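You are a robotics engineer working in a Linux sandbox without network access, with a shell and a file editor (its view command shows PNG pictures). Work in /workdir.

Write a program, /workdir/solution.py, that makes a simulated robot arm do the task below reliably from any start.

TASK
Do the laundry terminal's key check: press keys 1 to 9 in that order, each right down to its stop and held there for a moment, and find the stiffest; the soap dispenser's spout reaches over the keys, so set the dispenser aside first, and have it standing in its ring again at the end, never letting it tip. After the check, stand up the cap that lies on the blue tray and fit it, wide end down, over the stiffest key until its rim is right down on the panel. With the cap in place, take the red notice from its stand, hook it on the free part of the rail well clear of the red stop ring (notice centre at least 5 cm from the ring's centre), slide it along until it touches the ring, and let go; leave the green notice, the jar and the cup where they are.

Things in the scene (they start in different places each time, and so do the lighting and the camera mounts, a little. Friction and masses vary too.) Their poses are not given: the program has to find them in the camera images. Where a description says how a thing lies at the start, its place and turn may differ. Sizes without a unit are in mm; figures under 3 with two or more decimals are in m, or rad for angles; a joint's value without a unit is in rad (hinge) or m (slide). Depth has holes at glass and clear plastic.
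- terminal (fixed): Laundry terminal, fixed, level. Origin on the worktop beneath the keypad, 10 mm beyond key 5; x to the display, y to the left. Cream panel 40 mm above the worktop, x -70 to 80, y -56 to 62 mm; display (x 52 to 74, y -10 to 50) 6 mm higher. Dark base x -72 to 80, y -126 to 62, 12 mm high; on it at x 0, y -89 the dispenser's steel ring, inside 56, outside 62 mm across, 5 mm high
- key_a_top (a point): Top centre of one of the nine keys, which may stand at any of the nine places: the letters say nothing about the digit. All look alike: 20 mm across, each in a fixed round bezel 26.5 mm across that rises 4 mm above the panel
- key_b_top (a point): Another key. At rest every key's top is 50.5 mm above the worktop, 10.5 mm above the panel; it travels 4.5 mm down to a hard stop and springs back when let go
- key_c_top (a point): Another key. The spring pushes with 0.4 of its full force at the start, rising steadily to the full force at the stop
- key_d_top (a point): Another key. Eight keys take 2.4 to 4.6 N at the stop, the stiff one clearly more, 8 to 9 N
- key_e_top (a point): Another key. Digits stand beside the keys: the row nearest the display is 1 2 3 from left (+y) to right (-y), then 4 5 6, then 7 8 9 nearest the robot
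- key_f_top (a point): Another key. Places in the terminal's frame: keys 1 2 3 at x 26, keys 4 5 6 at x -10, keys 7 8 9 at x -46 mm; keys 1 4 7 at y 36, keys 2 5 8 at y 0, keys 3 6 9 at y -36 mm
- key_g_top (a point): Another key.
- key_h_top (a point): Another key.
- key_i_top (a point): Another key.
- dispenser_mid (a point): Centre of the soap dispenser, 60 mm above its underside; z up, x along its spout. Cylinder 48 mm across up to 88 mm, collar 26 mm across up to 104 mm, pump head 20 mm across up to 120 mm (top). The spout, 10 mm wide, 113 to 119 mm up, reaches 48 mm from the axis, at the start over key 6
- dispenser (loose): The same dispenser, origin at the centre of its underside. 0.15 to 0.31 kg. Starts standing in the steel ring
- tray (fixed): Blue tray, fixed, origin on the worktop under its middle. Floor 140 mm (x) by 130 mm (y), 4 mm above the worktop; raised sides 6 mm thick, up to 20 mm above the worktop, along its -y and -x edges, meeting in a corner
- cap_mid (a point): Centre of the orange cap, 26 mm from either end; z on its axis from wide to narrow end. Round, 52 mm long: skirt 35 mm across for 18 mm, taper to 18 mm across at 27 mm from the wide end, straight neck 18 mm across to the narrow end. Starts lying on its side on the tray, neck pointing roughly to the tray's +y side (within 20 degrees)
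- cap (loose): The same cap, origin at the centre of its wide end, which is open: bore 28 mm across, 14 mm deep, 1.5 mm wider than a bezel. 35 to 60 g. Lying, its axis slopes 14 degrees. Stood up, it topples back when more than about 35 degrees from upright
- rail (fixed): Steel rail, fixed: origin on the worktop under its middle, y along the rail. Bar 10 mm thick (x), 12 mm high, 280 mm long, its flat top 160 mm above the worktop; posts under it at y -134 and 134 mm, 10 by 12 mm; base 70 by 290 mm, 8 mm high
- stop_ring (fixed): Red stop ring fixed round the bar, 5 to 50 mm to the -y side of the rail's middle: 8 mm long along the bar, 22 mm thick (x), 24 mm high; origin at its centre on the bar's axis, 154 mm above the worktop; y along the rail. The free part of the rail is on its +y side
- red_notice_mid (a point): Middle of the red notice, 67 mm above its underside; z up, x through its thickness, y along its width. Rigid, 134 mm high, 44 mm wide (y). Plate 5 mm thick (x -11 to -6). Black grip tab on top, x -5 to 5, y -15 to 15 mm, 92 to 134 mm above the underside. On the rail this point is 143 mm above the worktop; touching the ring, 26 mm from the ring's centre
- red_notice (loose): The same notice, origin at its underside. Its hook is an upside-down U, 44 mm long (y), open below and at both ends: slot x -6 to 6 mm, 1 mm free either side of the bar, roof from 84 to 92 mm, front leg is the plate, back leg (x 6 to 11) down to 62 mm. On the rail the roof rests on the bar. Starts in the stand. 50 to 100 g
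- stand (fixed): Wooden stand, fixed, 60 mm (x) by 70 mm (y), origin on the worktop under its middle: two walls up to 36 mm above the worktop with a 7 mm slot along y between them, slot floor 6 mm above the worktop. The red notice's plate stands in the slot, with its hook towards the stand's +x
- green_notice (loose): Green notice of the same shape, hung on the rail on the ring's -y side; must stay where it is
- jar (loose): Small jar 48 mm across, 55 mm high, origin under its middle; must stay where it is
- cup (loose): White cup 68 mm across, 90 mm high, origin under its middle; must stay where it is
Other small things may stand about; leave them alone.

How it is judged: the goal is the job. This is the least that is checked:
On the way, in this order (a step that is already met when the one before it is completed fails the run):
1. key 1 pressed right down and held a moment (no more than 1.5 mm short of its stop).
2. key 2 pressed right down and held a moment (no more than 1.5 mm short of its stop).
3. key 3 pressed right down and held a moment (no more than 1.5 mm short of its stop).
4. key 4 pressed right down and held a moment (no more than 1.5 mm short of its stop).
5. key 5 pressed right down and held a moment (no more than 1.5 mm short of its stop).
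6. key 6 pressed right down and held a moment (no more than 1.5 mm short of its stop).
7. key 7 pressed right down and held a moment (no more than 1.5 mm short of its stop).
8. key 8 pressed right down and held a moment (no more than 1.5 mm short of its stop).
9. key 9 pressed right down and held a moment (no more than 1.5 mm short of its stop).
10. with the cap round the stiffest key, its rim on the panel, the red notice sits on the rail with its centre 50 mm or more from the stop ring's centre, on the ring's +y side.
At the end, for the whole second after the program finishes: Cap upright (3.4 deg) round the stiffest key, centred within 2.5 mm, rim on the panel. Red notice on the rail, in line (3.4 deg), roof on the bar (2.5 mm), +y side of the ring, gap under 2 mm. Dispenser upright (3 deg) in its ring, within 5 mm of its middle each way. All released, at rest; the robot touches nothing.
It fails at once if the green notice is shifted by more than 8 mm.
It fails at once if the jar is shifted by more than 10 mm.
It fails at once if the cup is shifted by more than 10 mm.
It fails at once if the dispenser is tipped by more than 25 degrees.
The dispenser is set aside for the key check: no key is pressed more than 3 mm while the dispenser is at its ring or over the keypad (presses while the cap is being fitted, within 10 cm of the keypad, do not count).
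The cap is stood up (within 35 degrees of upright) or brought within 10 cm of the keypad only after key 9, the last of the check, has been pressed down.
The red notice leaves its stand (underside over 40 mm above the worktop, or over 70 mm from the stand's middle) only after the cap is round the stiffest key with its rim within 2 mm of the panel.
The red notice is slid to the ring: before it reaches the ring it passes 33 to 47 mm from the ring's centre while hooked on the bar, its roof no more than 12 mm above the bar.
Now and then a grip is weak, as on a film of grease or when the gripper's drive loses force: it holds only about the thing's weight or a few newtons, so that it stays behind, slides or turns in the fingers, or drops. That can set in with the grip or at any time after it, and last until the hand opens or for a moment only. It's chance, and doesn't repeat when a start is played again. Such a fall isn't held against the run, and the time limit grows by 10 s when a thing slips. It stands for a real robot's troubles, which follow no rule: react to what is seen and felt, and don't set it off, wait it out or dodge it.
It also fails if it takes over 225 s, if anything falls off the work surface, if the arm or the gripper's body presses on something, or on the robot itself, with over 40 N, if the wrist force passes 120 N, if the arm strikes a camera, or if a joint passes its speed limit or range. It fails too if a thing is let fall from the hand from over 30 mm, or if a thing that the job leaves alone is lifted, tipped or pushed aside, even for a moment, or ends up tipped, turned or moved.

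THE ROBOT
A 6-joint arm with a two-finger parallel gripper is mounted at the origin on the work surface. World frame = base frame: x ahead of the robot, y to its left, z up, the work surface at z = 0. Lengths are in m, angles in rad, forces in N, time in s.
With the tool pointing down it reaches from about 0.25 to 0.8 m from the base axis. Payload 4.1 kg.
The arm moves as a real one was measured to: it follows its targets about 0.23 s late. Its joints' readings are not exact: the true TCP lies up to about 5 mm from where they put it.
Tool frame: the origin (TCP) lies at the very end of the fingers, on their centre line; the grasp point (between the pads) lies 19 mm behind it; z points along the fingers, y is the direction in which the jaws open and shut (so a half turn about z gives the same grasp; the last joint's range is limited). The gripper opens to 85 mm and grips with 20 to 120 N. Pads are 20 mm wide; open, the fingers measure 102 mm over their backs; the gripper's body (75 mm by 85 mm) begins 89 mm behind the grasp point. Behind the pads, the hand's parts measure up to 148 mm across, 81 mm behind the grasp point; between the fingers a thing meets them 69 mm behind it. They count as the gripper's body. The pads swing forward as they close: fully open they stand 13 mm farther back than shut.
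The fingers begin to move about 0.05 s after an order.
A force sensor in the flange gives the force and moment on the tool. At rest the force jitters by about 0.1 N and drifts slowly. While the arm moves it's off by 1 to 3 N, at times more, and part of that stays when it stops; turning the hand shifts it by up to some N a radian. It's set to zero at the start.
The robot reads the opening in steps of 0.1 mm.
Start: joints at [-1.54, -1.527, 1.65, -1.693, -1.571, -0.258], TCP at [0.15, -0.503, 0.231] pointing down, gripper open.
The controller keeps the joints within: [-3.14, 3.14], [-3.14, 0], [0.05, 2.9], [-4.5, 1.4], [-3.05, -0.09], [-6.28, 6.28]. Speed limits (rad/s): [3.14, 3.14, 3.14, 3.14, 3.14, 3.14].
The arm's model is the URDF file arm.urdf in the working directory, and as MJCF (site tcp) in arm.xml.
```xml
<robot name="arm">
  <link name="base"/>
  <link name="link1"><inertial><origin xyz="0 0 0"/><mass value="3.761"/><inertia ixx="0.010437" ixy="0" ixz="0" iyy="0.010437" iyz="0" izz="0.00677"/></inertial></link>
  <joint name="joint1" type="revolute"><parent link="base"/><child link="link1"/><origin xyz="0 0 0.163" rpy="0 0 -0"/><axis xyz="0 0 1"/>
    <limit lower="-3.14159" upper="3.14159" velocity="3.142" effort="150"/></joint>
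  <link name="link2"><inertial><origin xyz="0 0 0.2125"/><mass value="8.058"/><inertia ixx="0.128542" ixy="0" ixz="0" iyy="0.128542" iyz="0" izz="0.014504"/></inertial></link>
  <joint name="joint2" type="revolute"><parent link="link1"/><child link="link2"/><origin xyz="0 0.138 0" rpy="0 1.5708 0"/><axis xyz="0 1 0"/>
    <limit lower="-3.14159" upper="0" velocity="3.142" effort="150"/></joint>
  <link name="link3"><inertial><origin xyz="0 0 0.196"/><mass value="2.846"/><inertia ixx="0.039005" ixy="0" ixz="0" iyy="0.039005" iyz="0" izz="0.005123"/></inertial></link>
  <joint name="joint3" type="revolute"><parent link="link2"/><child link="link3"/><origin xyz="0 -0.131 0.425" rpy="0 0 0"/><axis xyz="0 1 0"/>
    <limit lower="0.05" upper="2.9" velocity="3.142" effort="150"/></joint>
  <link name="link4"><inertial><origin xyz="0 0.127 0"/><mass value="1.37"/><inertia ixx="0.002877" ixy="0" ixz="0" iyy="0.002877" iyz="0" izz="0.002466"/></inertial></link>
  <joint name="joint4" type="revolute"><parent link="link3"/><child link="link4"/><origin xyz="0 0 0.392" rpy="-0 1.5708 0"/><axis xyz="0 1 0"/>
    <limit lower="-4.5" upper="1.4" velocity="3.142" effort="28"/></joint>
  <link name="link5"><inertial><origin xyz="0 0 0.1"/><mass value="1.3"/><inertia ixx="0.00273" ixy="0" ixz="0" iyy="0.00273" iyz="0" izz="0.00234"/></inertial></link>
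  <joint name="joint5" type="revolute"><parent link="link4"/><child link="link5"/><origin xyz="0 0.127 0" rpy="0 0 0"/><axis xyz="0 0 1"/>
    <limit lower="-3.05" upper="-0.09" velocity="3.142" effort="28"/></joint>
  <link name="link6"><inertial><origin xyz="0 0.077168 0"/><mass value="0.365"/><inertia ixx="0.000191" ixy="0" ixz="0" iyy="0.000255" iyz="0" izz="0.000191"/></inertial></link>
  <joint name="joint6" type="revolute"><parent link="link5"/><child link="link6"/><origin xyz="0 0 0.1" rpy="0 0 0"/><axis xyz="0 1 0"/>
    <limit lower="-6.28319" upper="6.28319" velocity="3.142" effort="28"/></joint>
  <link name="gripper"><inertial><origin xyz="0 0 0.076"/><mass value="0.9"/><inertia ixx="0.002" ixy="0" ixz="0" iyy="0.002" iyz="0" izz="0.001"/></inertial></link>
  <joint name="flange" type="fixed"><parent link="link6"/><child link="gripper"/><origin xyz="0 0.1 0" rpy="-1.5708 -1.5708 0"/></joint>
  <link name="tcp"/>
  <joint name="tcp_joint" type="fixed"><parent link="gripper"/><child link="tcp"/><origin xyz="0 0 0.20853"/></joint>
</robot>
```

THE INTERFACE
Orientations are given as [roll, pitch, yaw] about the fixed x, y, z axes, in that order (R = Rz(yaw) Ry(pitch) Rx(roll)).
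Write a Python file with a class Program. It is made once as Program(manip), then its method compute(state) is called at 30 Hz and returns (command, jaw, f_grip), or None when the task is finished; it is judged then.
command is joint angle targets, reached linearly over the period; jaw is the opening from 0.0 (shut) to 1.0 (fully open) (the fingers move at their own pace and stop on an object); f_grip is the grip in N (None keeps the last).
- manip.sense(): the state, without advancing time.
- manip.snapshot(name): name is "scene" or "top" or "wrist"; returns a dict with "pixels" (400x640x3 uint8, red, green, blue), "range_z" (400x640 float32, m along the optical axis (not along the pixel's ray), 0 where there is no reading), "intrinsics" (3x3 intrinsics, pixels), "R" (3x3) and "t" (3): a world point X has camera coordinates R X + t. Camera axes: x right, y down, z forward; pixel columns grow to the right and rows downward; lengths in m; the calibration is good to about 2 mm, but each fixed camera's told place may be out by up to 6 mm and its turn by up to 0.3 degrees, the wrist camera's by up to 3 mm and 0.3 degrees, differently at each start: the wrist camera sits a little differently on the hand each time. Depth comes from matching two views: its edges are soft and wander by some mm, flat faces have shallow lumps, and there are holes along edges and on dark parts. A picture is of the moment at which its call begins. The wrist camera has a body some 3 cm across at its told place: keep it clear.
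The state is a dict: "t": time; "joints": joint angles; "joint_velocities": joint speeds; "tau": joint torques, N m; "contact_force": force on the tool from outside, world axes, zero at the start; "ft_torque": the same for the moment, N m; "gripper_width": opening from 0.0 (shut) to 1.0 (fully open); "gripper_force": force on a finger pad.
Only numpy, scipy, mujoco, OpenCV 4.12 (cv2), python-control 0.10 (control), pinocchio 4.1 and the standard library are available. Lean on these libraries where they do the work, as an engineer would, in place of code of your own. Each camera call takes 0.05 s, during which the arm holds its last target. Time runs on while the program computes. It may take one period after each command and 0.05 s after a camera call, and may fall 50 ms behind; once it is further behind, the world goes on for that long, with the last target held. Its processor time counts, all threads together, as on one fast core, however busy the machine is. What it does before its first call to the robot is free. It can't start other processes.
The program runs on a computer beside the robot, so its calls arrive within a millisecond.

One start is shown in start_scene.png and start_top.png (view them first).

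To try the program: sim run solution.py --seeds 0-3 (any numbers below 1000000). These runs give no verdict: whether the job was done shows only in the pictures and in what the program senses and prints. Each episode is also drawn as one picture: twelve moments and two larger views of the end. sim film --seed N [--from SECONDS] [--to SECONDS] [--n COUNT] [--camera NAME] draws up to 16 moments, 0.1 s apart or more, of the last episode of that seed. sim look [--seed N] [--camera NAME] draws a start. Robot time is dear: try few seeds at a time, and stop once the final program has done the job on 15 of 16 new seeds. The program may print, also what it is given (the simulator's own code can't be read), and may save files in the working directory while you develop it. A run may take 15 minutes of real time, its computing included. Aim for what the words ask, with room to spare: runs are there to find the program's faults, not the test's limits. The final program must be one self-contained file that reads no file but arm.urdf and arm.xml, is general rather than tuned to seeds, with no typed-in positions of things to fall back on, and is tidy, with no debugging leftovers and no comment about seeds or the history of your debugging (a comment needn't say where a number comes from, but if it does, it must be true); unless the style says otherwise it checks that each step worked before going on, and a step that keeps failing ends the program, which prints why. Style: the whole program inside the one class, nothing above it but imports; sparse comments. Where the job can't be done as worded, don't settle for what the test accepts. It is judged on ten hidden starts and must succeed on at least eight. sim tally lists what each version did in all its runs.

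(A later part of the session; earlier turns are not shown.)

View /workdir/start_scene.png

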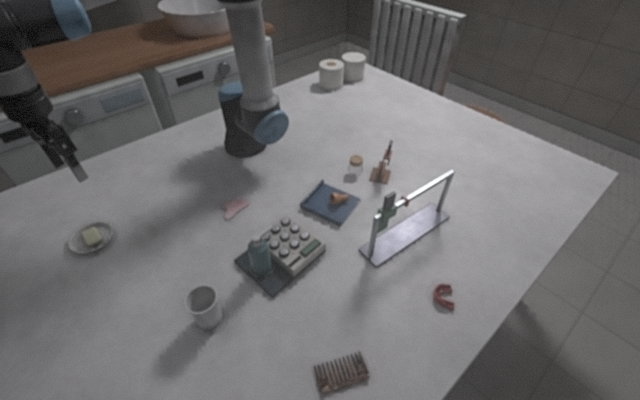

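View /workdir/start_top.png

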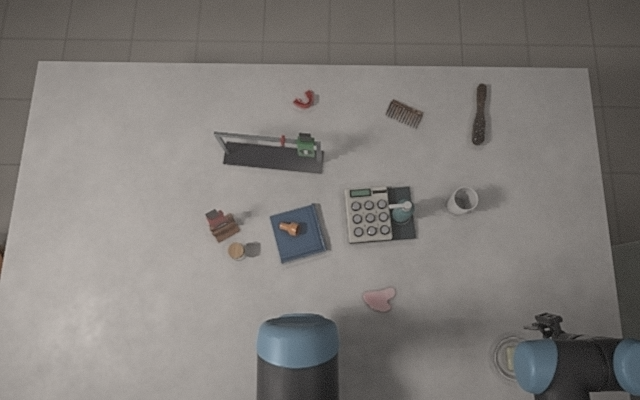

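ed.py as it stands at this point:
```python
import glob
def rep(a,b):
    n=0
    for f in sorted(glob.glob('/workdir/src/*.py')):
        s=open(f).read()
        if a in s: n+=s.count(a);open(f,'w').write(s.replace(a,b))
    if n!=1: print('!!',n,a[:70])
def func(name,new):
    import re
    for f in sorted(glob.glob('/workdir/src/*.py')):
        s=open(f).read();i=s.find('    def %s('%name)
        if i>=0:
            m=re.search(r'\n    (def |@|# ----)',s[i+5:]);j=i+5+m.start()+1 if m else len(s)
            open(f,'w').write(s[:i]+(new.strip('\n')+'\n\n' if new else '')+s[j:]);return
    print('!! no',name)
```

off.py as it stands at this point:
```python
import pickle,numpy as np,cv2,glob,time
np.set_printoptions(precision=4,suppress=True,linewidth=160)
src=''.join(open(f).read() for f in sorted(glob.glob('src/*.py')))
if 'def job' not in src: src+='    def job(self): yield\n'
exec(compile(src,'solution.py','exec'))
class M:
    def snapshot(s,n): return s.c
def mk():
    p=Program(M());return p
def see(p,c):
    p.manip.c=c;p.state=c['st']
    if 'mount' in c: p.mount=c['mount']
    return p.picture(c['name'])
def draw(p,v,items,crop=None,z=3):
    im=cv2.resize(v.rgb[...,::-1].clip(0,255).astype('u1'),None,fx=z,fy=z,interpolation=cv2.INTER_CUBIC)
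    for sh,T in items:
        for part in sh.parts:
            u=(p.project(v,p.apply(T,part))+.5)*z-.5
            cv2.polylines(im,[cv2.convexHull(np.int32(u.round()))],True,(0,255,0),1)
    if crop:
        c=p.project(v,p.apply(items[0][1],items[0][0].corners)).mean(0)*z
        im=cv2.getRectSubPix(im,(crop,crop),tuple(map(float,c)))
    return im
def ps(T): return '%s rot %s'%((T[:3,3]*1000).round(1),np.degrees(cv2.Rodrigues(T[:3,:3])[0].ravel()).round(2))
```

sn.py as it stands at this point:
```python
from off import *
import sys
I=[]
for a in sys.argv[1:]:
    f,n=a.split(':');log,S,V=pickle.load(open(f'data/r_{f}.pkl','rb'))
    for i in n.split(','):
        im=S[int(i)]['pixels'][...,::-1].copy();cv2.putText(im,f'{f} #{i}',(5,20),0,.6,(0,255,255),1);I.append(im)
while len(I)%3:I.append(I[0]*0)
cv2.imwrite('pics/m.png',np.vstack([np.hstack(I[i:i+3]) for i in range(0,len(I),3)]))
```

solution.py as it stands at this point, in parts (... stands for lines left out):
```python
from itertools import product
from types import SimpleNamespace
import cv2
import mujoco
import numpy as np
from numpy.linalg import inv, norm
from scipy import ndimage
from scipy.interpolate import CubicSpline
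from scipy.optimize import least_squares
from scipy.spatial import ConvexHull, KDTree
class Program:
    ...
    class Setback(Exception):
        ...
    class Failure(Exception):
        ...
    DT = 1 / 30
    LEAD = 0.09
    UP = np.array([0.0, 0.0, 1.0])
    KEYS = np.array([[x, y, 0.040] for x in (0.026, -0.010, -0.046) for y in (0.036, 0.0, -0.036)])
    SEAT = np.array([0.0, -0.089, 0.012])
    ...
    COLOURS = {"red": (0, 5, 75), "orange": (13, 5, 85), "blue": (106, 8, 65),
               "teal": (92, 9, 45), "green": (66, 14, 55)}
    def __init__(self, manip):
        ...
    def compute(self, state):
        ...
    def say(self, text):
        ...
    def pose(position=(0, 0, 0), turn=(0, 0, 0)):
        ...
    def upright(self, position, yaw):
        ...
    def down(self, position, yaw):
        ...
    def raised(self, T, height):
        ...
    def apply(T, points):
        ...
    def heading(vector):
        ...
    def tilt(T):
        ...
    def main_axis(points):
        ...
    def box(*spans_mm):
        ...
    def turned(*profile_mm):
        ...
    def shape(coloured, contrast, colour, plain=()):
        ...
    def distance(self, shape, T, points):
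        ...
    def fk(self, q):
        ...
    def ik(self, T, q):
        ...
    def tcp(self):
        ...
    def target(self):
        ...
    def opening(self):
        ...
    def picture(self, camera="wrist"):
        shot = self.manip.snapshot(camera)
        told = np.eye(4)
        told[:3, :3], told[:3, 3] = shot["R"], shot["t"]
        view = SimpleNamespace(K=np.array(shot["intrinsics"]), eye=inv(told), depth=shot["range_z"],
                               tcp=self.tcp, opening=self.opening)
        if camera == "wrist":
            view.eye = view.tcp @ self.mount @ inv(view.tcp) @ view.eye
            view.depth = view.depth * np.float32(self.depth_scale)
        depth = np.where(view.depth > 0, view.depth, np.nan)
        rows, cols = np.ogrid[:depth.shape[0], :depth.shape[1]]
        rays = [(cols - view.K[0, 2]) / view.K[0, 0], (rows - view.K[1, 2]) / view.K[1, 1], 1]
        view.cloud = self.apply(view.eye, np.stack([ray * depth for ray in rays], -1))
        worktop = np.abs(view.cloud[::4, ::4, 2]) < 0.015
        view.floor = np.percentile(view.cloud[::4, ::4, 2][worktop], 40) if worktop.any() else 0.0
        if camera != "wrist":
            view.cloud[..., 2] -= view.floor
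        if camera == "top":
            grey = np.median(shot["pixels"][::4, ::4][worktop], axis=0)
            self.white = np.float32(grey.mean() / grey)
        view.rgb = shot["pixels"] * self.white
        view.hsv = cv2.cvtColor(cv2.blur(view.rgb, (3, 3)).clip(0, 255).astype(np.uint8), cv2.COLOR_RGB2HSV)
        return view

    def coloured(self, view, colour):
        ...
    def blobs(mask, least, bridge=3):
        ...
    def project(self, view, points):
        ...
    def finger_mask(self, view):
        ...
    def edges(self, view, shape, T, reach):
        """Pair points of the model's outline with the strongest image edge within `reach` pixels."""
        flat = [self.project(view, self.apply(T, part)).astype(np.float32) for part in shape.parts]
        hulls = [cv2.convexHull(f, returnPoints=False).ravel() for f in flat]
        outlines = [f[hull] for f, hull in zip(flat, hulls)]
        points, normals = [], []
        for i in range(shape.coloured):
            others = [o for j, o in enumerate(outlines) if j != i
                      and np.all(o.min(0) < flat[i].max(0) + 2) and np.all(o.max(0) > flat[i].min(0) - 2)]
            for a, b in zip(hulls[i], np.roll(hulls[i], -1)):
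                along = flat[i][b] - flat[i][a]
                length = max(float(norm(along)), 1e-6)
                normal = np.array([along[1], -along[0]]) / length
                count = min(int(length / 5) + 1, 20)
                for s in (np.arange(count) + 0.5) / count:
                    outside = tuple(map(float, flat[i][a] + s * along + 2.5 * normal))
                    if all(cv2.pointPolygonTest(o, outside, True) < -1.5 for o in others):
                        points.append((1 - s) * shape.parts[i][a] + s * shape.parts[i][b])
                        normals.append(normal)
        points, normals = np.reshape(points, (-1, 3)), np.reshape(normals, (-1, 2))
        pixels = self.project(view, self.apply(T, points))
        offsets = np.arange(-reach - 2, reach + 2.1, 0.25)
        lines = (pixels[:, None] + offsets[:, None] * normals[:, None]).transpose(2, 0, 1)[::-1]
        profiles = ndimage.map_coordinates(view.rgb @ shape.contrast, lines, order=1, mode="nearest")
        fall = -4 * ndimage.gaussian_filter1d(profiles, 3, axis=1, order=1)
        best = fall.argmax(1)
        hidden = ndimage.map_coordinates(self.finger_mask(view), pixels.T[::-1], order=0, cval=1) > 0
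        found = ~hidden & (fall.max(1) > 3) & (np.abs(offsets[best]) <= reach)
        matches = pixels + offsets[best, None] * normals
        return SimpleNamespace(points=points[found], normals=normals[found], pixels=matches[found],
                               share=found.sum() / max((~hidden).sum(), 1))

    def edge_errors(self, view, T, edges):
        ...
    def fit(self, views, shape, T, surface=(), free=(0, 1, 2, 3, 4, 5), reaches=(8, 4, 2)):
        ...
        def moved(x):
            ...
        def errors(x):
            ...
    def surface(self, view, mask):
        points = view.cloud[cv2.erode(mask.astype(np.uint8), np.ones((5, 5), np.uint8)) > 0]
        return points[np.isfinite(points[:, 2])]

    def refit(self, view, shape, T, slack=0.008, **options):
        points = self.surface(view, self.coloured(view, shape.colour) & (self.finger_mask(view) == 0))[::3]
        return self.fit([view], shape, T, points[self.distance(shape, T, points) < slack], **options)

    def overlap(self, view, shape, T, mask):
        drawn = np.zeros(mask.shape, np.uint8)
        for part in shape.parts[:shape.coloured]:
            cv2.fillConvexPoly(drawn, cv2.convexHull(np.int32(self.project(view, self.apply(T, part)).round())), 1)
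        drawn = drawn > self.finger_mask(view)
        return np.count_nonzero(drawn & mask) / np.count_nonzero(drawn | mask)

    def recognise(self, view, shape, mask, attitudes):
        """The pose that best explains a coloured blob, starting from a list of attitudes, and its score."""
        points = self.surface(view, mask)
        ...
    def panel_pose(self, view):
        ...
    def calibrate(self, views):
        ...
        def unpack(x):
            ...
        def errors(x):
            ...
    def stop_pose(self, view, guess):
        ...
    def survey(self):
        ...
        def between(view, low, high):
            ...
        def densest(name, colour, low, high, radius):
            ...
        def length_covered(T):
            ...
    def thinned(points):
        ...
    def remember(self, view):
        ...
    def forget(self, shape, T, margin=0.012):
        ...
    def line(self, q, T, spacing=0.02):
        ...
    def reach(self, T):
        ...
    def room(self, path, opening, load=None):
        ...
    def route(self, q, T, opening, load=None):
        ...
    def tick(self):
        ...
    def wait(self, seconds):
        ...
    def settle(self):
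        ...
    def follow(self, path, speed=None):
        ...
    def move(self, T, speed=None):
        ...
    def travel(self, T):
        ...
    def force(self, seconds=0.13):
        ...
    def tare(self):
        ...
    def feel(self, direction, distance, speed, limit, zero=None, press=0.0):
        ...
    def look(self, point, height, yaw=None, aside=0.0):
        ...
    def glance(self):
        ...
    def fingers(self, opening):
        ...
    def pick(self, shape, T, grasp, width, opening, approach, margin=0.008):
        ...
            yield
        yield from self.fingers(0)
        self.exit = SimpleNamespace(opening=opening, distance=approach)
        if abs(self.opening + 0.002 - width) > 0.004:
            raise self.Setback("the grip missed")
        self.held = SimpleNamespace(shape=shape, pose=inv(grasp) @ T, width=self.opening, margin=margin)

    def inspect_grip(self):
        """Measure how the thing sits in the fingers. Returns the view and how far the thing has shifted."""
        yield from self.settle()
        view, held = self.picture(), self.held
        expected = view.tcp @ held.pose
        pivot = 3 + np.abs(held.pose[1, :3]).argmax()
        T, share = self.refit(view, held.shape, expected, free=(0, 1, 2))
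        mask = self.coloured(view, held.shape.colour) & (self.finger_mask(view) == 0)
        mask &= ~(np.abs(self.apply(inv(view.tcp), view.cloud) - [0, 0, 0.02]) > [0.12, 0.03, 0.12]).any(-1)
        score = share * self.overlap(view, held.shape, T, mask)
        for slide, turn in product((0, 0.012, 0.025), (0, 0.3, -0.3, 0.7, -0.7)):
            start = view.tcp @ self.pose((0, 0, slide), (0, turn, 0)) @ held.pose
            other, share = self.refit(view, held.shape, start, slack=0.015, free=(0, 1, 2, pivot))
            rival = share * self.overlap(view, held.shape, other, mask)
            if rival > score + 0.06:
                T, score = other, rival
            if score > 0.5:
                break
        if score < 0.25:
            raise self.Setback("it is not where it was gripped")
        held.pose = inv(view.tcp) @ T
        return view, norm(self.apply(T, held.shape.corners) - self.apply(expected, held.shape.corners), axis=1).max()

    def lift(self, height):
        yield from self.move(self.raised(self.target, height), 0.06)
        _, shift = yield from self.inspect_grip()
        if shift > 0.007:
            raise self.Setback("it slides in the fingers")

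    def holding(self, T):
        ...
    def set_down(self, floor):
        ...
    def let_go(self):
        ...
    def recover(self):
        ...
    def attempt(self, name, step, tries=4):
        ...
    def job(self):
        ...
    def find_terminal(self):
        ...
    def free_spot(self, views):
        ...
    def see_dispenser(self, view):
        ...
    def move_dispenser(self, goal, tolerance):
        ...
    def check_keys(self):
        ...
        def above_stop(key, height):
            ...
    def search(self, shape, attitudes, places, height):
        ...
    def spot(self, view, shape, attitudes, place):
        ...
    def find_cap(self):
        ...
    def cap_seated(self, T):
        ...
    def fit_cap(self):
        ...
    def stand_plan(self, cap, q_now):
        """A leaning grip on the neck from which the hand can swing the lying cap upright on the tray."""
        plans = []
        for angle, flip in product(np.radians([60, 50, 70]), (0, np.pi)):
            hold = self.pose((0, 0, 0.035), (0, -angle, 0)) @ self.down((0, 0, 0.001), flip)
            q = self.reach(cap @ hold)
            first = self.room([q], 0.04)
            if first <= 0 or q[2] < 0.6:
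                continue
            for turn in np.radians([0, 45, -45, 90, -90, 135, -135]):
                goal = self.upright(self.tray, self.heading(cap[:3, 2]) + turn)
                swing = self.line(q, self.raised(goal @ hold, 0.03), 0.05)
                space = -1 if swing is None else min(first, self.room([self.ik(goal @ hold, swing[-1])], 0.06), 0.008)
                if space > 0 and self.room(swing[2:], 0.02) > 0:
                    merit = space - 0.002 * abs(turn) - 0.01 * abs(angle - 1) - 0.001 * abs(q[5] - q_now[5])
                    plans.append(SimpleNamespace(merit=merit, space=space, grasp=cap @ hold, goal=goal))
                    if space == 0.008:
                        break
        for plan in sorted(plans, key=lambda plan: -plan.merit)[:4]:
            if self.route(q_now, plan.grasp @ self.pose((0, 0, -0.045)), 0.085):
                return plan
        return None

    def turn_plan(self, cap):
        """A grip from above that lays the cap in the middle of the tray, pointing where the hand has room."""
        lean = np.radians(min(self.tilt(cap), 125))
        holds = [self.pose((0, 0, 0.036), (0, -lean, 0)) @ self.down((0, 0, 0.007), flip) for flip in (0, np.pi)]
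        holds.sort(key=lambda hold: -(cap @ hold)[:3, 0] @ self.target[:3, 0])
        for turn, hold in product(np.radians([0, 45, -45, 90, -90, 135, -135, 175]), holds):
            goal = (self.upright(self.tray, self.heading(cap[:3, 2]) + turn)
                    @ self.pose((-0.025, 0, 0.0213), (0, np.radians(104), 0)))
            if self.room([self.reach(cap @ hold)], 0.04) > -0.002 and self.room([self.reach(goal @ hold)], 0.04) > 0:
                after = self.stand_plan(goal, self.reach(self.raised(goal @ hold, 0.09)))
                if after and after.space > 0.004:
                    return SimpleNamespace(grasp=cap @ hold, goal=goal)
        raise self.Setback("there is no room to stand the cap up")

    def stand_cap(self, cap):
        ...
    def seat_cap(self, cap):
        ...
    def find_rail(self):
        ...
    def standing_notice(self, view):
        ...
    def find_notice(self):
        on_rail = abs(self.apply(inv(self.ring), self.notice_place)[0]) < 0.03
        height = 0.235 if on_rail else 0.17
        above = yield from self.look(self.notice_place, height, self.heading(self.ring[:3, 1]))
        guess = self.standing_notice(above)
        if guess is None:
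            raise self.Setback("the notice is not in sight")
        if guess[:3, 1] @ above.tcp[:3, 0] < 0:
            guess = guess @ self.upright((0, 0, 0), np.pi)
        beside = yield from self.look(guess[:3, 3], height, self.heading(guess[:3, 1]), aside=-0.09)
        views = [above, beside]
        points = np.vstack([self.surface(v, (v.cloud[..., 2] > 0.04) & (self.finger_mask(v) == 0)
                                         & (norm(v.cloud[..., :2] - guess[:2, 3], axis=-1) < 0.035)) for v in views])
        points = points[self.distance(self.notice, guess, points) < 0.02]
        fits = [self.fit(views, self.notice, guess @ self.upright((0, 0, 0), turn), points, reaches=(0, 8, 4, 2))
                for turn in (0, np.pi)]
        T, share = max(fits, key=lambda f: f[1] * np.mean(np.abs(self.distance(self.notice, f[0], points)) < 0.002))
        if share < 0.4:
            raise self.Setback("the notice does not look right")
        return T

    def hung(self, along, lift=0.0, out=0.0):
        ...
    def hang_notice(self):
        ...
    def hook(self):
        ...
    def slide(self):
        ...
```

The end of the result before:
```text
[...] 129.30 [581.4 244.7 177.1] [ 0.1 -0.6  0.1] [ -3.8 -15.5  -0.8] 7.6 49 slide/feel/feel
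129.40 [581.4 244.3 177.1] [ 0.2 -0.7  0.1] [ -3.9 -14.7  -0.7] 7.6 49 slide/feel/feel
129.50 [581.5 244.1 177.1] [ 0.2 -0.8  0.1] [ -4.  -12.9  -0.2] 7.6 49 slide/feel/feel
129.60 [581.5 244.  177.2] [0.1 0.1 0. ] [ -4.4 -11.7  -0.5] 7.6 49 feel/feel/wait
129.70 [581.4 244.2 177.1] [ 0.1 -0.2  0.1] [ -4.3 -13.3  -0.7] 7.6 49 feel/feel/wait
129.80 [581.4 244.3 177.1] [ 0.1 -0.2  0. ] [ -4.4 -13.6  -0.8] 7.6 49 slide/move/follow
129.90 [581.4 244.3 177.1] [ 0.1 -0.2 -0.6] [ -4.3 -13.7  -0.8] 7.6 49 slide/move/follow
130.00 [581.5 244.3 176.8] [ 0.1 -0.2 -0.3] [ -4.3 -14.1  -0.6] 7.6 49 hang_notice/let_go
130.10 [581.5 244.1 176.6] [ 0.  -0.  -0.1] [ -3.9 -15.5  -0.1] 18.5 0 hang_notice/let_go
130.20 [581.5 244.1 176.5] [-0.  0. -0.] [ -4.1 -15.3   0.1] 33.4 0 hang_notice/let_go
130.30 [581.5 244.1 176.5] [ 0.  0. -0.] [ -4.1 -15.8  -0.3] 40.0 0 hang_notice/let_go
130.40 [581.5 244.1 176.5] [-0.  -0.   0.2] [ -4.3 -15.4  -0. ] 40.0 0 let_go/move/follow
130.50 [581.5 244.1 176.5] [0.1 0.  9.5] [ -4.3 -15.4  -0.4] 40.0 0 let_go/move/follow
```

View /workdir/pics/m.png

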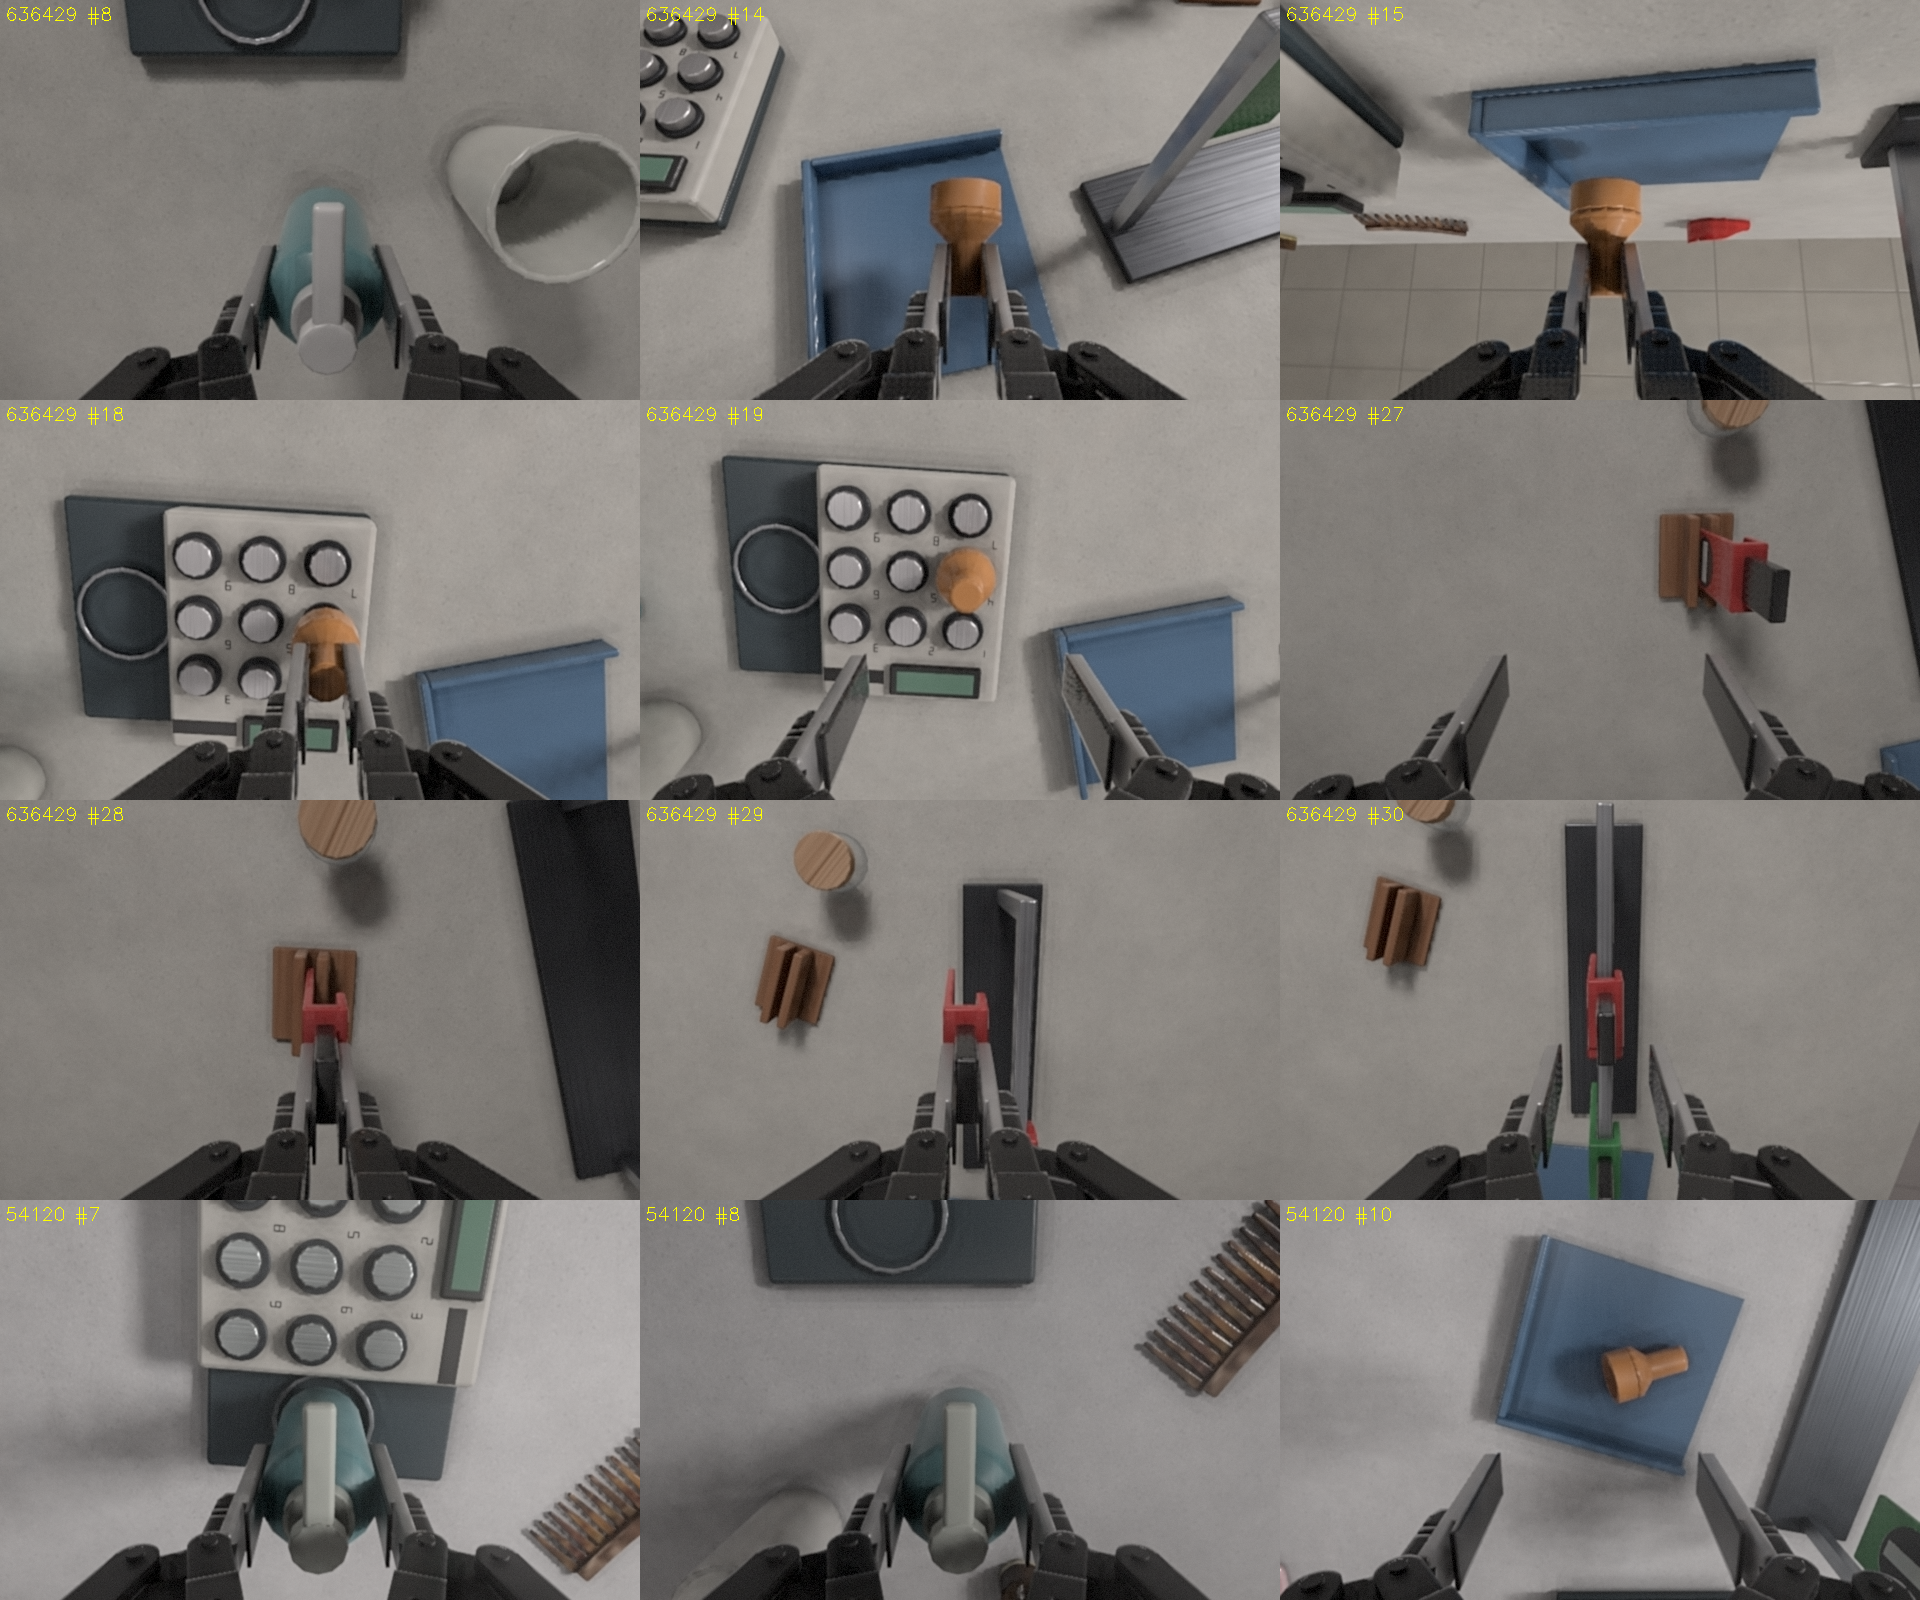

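```bash
cd /workdir; python - <<'E'
import pickle,numpy as np
np.set_printoptions(precision=2,suppress=True,linewidth=200)
for f,a,b in(('636429',11.6,14.5),('54120',11.7,14.6),('636429',102.5,105.2)):
    log=pickle.load(open(f'data/r_{f}.pkl','rb'))[0]
    X=np.array([np.r_[l['contact_force'],l['ft_torque']*5] for l in log if a-.2<l['t']<b]);X-=X[:4].mean(0)
    Y=np.array([X[i:i+5].mean(0) for i in range(len(X)-5)]);print(X.std(0),Y.min(0),Y.max(0))
    print(np.array([(l['gripper_force'],l['gripper_width']*85) for l in log if a<l['t']<b]).std(0))
E
python - <<'E'
import sys;sys.path.insert(0,'/workdir')
from ed import *
rep("self.pose((0, 0, 0.035), (0, -angle, 0)) @ self.down((0, 0, 0.001), flip)","self.pose((0, 0, 0.038), (0, -angle, 0)) @ self.down((0, 0, -0.003), flip)")
rep("self.pose((0, 0, 0.036), (0, -lean, 0)) @ self.down((0, 0, 0.007), flip)","self.pose((0, 0, 0.039), (0, -lean, 0)) @ self.down((0, 0, -0.008), flip)")
func('refit','''
    def silhouette(self, view, parts, T):
        drawn = np.zeros(view.depth.shape, np.uint8)
        for part in parts:
            cv2.fillConvexPoly(drawn, cv2.convexHull(np.int32(self.project(view, self.apply(T, part)).round())), 1)
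        return drawn > view.fingers

    def refit(self, view, shape, T, slack=0.008, **options):
        """Refine a nearly known pose. Returns it with a score from 0 to 1."""
        points = self.surface(view, self.silhouette(view, shape.parts, T))[::5]
        T, share = self.fit([view], shape, T, points[self.distance(shape, T, points) < slack], **options)
        points = self.surface(view, self.silhouette(view, shape.parts, T))[::5]
        return T, (1 + share) / 2 * np.sum(np.abs(self.distance(shape, T, points)) < 0.003) / (len(points) + 1)
''')
func('overlap','''
    def overlap(self, view, shape, T, mask):
        drawn = self.silhouette(view, shape.parts[:shape.coloured], T)
        return np.count_nonzero(drawn & mask) / np.count_nonzero(drawn | mask)
''')
rep("self.finger_mask(view)","view.fingers")
rep("self.finger_mask(v)","v.fingers")
rep('''cv2.COLOR_RGB2HSV)
        return view''','''cv2.COLOR_RGB2HSV)
        if camera == "wrist":
            view.fingers = self.finger_mask(view)
        return view''')
func('inspect_grip','''
    def inspect_grip(self):
        """Measure how the thing sits in the fingers. Returns the view and how far the thing has shifted."""
        yield from self.settle()
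        view, held = self.picture(), self.held
        expected = view.tcp @ held.pose
        pivot = 3 + np.abs(held.pose[1, :3]).argmax()
        T, score = self.refit(view, held.shape, expected, free=(0, 1, 2))
        for turn, slide in product((0, 0.3, -0.3, 0.7, -0.7), (0, 0.012, 0.025)):
            start = view.tcp @ self.pose((0, 0, slide), (0, turn, 0)) @ held.pose
            other, rival = self.refit(view, held.shape, start, slack=0.015, free=(0, 1, 2, pivot))
            if rival > score + 0.05:
                T, score = other, rival
            if score > 0.75:
                break
        if score < 0.5:
            raise self.Setback("it is not where it was gripped")
        held.pose = inv(view.tcp) @ T
        return view, norm(self.apply(T, held.shape.corners) - self.apply(expected, held.shape.corners), axis=1).max()
''')
E
cat > t6.py <<'E'
from off import *
from types import SimpleNamespace as NS
def run(g):
    try:
        while 1: next(g)
    except StopIteration as e: return e.value
for f in ('636429','54120'):
  log,S,V=pickle.load(open(f'data/r_{f}.pkl','rb'));p=mk();see(p,S[0])
  for i,c in enumerate(S):
    if c['held'] is None: continue
    v=see(p,c);p.q=p.state['joints'];sh=p.dispenser if p.opening>.03 else p.cap if p.opening>.011 else p.notice
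    T,sc=p.refit(v,sh,v.tcp@c['held'],free=(0,1,2));H=inv(v.tcp)@T;o=[]
    for d,a in ((0,0),(-.005,0),(-.018,0),(0,.07),(0,.15),(-.008,-.4),(0,.8)):
        p.held=NS(shape=sh,pose=p.pose((0,0,d),(0,a,0))@c['held'],width=0);t=time.time()
        try: run(p.inspect_grip());o.append('%.1f(%.1fs)'%(1000*norm(p.apply(H,sh.corners)-p.apply(p.held.pose,sh.corners),axis=1).max(),time.time()-t))
        except p.Setback: o.append('X')
    print(f,i,sh.colour,round(sc,2),o)
E
OMP_NUM_THREADS=1 python t6.py
```

```text
[0.56 0.99 1.2  0.52 0.07 0.03] [-0.92 -0.87 -1.41 -1.17 -0.18 -0.02] [0.77 2.33 3.02 1.23 0.08 0.05]
[0.02 0.  ]
[0.68 1.06 1.03 0.45 0.25 0.03] [-0.97 -1.18 -1.46 -1.02 -0.61 -0.02] [1.34 3.22 2.49 1.1  0.58 0.05]
[0.02 0.  ]
[0.59 1.01 0.92 0.53 0.05 0.03] [-0.94 -2.19 -1.68 -1.23 -0.09 -0.05] [0.77 1.96 1.78 1.05 0.07 0.  ]
[0.01 0.03]
!! 8 self.finger_mask(view)
636429 7 teal 0.9 ['0.0(0.2s)', '0.6(0.3s)', '0.1(0.2s)', '0.3(0.2s)', '0.4(0.3s)', '0.6(0.3s)', '0.8(0.8s)']
636429 8 teal 0.93 ['0.0(0.1s)', '1.3(0.2s)', '0.3(0.2s)', '1.0(0.2s)', '1.2(0.2s)', '1.1(0.2s)', '1.4(0.2s)']
636429 14 orange 0.99 ['0.0(0.1s)', '0.1(0.1s)', '0.1(0.2s)', '3.1(0.1s)', '6.6(0.1s)', '0.0(0.1s)', '20.9(0.3s)']
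636429 15 orange 0.99 ['0.0(0.2s)', '0.0(0.2s)', '0.1(0.3s)', '2.9(0.2s)', '6.5(0.2s)', '0.4(0.2s)', '20.4(0.3s)']
636429 17 orange 0.99 ['0.0(0.1s)', '0.1(0.2s)', '0.3(0.2s)', '3.3(0.2s)', '1.7(0.2s)', '0.9(0.2s)', '1.4(0.7s)']
636429 18 orange 0.98 ['0.0(0.1s)', '0.1(0.2s)', '0.1(0.2s)', '2.5(0.2s)', '2.1(0.1s)', '1.8(0.2s)', '2.9(0.7s)']
636429 21 teal 0.9 ['0.0(0.2s)', '2.0(0.3s)', '0.3(0.2s)', '2.0(0.2s)', '1.8(0.3s)', '2.0(0.2s)', '1.8(0.2s)']
636429 22 teal 0.92 ['0.0(0.2s)', '0.3(0.2s)', '0.1(0.2s)', '0.7(0.2s)', '0.2(0.3s)', '0.6(0.3s)', '0.3(0.9s)']
636429 28 red 0.97 ['0.0(0.2s)', '8.3(0.2s)', '8.2(0.2s)', '0.7(0.2s)', '0.9(0.2s)', '0.8(0.2s)', '8.5(0.2s)']
636429 29 red 0.97 ['0.0(0.2s)', '8.5(0.2s)', '8.7(0.2s)', '0.2(0.2s)', '0.1(0.2s)', '0.2(0.2s)', '8.3(0.2s)']
54120 7 teal 0.82 ['0.0(0.2s)', '1.2(0.3s)', '0.1(0.2s)', '1.2(0.2s)', '1.2(0.3s)', '1.3(0.3s)', '1.2(1.4s)']
54120 8 teal 0.7 ['0.0(1.9s)', '1.3(2.0s)', '0.1(2.0s)', '1.2(2.1s)', '1.0(2.1s)', '1.2(2.2s)', '1.7(1.9s)']
```

```bash
cd /workdir; python - <<'E'
from ed import *
func('refit','''
    def refit(self, view, shape, T, slack=0.008, **options):
        """Refine a nearly known pose. Returns it with a score from 0 to 1."""
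        around = cv2.dilate(self.silhouette(view, shape.parts, T).astype(np.uint8), np.ones((41, 1), np.uint8))
        points = self.surface(view, around > view.fingers)[::7]
        T, _ = self.fit([view], shape, T, points[self.distance(shape, T, points) < slack], **options)
        points = self.surface(view, self.silhouette(view, shape.parts, T))[::5]
        edges = self.edges(view, shape, T, 2)
        depth = np.exp(-(self.distance(shape, T, points) / 0.002) ** 2).sum() / (len(points) + 1)
        outline = np.exp(-(self.edge_errors(view, T, edges) / 1.2) ** 2).sum() / (len(edges.points) + 1)
        return T, (depth + outline * edges.share) / 2
''')
func('inspect_grip','''
    def inspect_grip(self):
        """Measure how the thing sits in the fingers. Returns the view and how far the thing has shifted."""
        yield from self.settle()
        view, held = self.picture(), self.held
        expected = view.tcp @ held.pose
        pivot = 3 + np.abs(held.pose[1, :3]).argmax()

        def shift(T):
            return norm(self.apply(T, held.shape.corners) - self.apply(expected, held.shape.corners), axis=1).max()

        T, score = self.refit(view, held.shape, expected, free=(0, 1, 2))
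        score += 0.04
        for turn, slide in product((0, 0.3, -0.3, 0.8, -0.8), (0, 0.008, 0.018)):
            start = view.tcp @ self.pose((0, 0, slide), (0, turn, 0)) @ held.pose
            other, rival = self.refit(view, held.shape, start, free=(0, 1, 2, pivot))
            if rival > score:
                T, score = other, rival
            if score > (0.6 if shift(T) < 0.0025 else 0.8):
                break
        if score < 0.45:
            raise self.Setback("it is not where it was gripped")
        held.pose = inv(view.tcp) @ T
        return view, shift(T)
''')
E
OMP_NUM_THREADS=1 python t6.py
```

```text
636429 7 teal 0.81 ['0.0(0.2s)', '0.3(0.3s)', '0.1(0.2s)', '0.4(0.2s)', '0.3(0.2s)', '0.2(0.2s)', '0.6(1.1s)']
636429 8 teal 0.78 ['0.0(0.2s)', '1.1(0.3s)', '0.1(0.2s)', '1.0(0.2s)', '1.2(0.2s)', '0.8(0.2s)', '1.4(0.1s)']
636429 14 orange 0.82 ['0.0(0.1s)', '0.1(0.1s)', '0.0(0.2s)', '3.1(0.1s)', '0.2(0.1s)', '0.3(0.1s)', '0.1(1.0s)']
636429 15 orange 0.8 ['0.0(0.1s)', '0.1(0.1s)', '0.4(0.3s)', '3.1(0.1s)', '0.1(0.1s)', '0.1(0.1s)', '0.7(0.3s)']
636429 17 orange 0.88 ['0.0(0.1s)', '0.1(0.1s)', '0.1(0.1s)', '3.3(0.1s)', '1.1(0.1s)', '0.8(0.1s)', '1.1(0.5s)']
636429 18 orange 0.81 ['0.0(0.1s)', '0.0(0.2s)', '0.2(0.2s)', '2.0(0.2s)', '2.0(0.2s)', '1.6(0.1s)', '1.9(0.6s)']
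636429 21 teal 0.73 ['0.0(0.1s)', '1.8(1.5s)', '2.0(1.5s)', '1.4(1.2s)', '2.0(1.2s)', '2.0(1.2s)', '2.0(1.1s)']
636429 22 teal 0.81 ['0.0(0.1s)', '5.2(0.1s)', '0.3(0.2s)', '0.4(0.2s)', '0.5(0.2s)', '0.5(0.2s)', '0.3(1.2s)']
636429 28 red 0.79 ['0.0(0.2s)', '0.9(0.5s)', '0.9(1.5s)', '0.6(0.6s)', '1.0(1.2s)', '0.8(1.1s)', '1.0(1.2s)']
636429 29 red 0.78 ['0.0(0.1s)', '0.3(1.2s)', '0.2(1.4s)', '0.2(1.5s)', '0.2(1.3s)', '0.3(1.1s)', '0.3(1.0s)']
54120 7 teal 0.73 ['0.0(0.1s)', '1.1(1.1s)', '0.1(1.2s)', '0.8(1.3s)', '0.9(1.5s)', '1.2(1.2s)', '0.9(1.2s)']
54120 8 teal 0.58 ['0.0(0.2s)', '1.4(1.3s)', '0.1(1.6s)', '2.2(1.3s)', '0.9(1.0s)', '1.8(1.2s)', '1.0(1.2s)']
```

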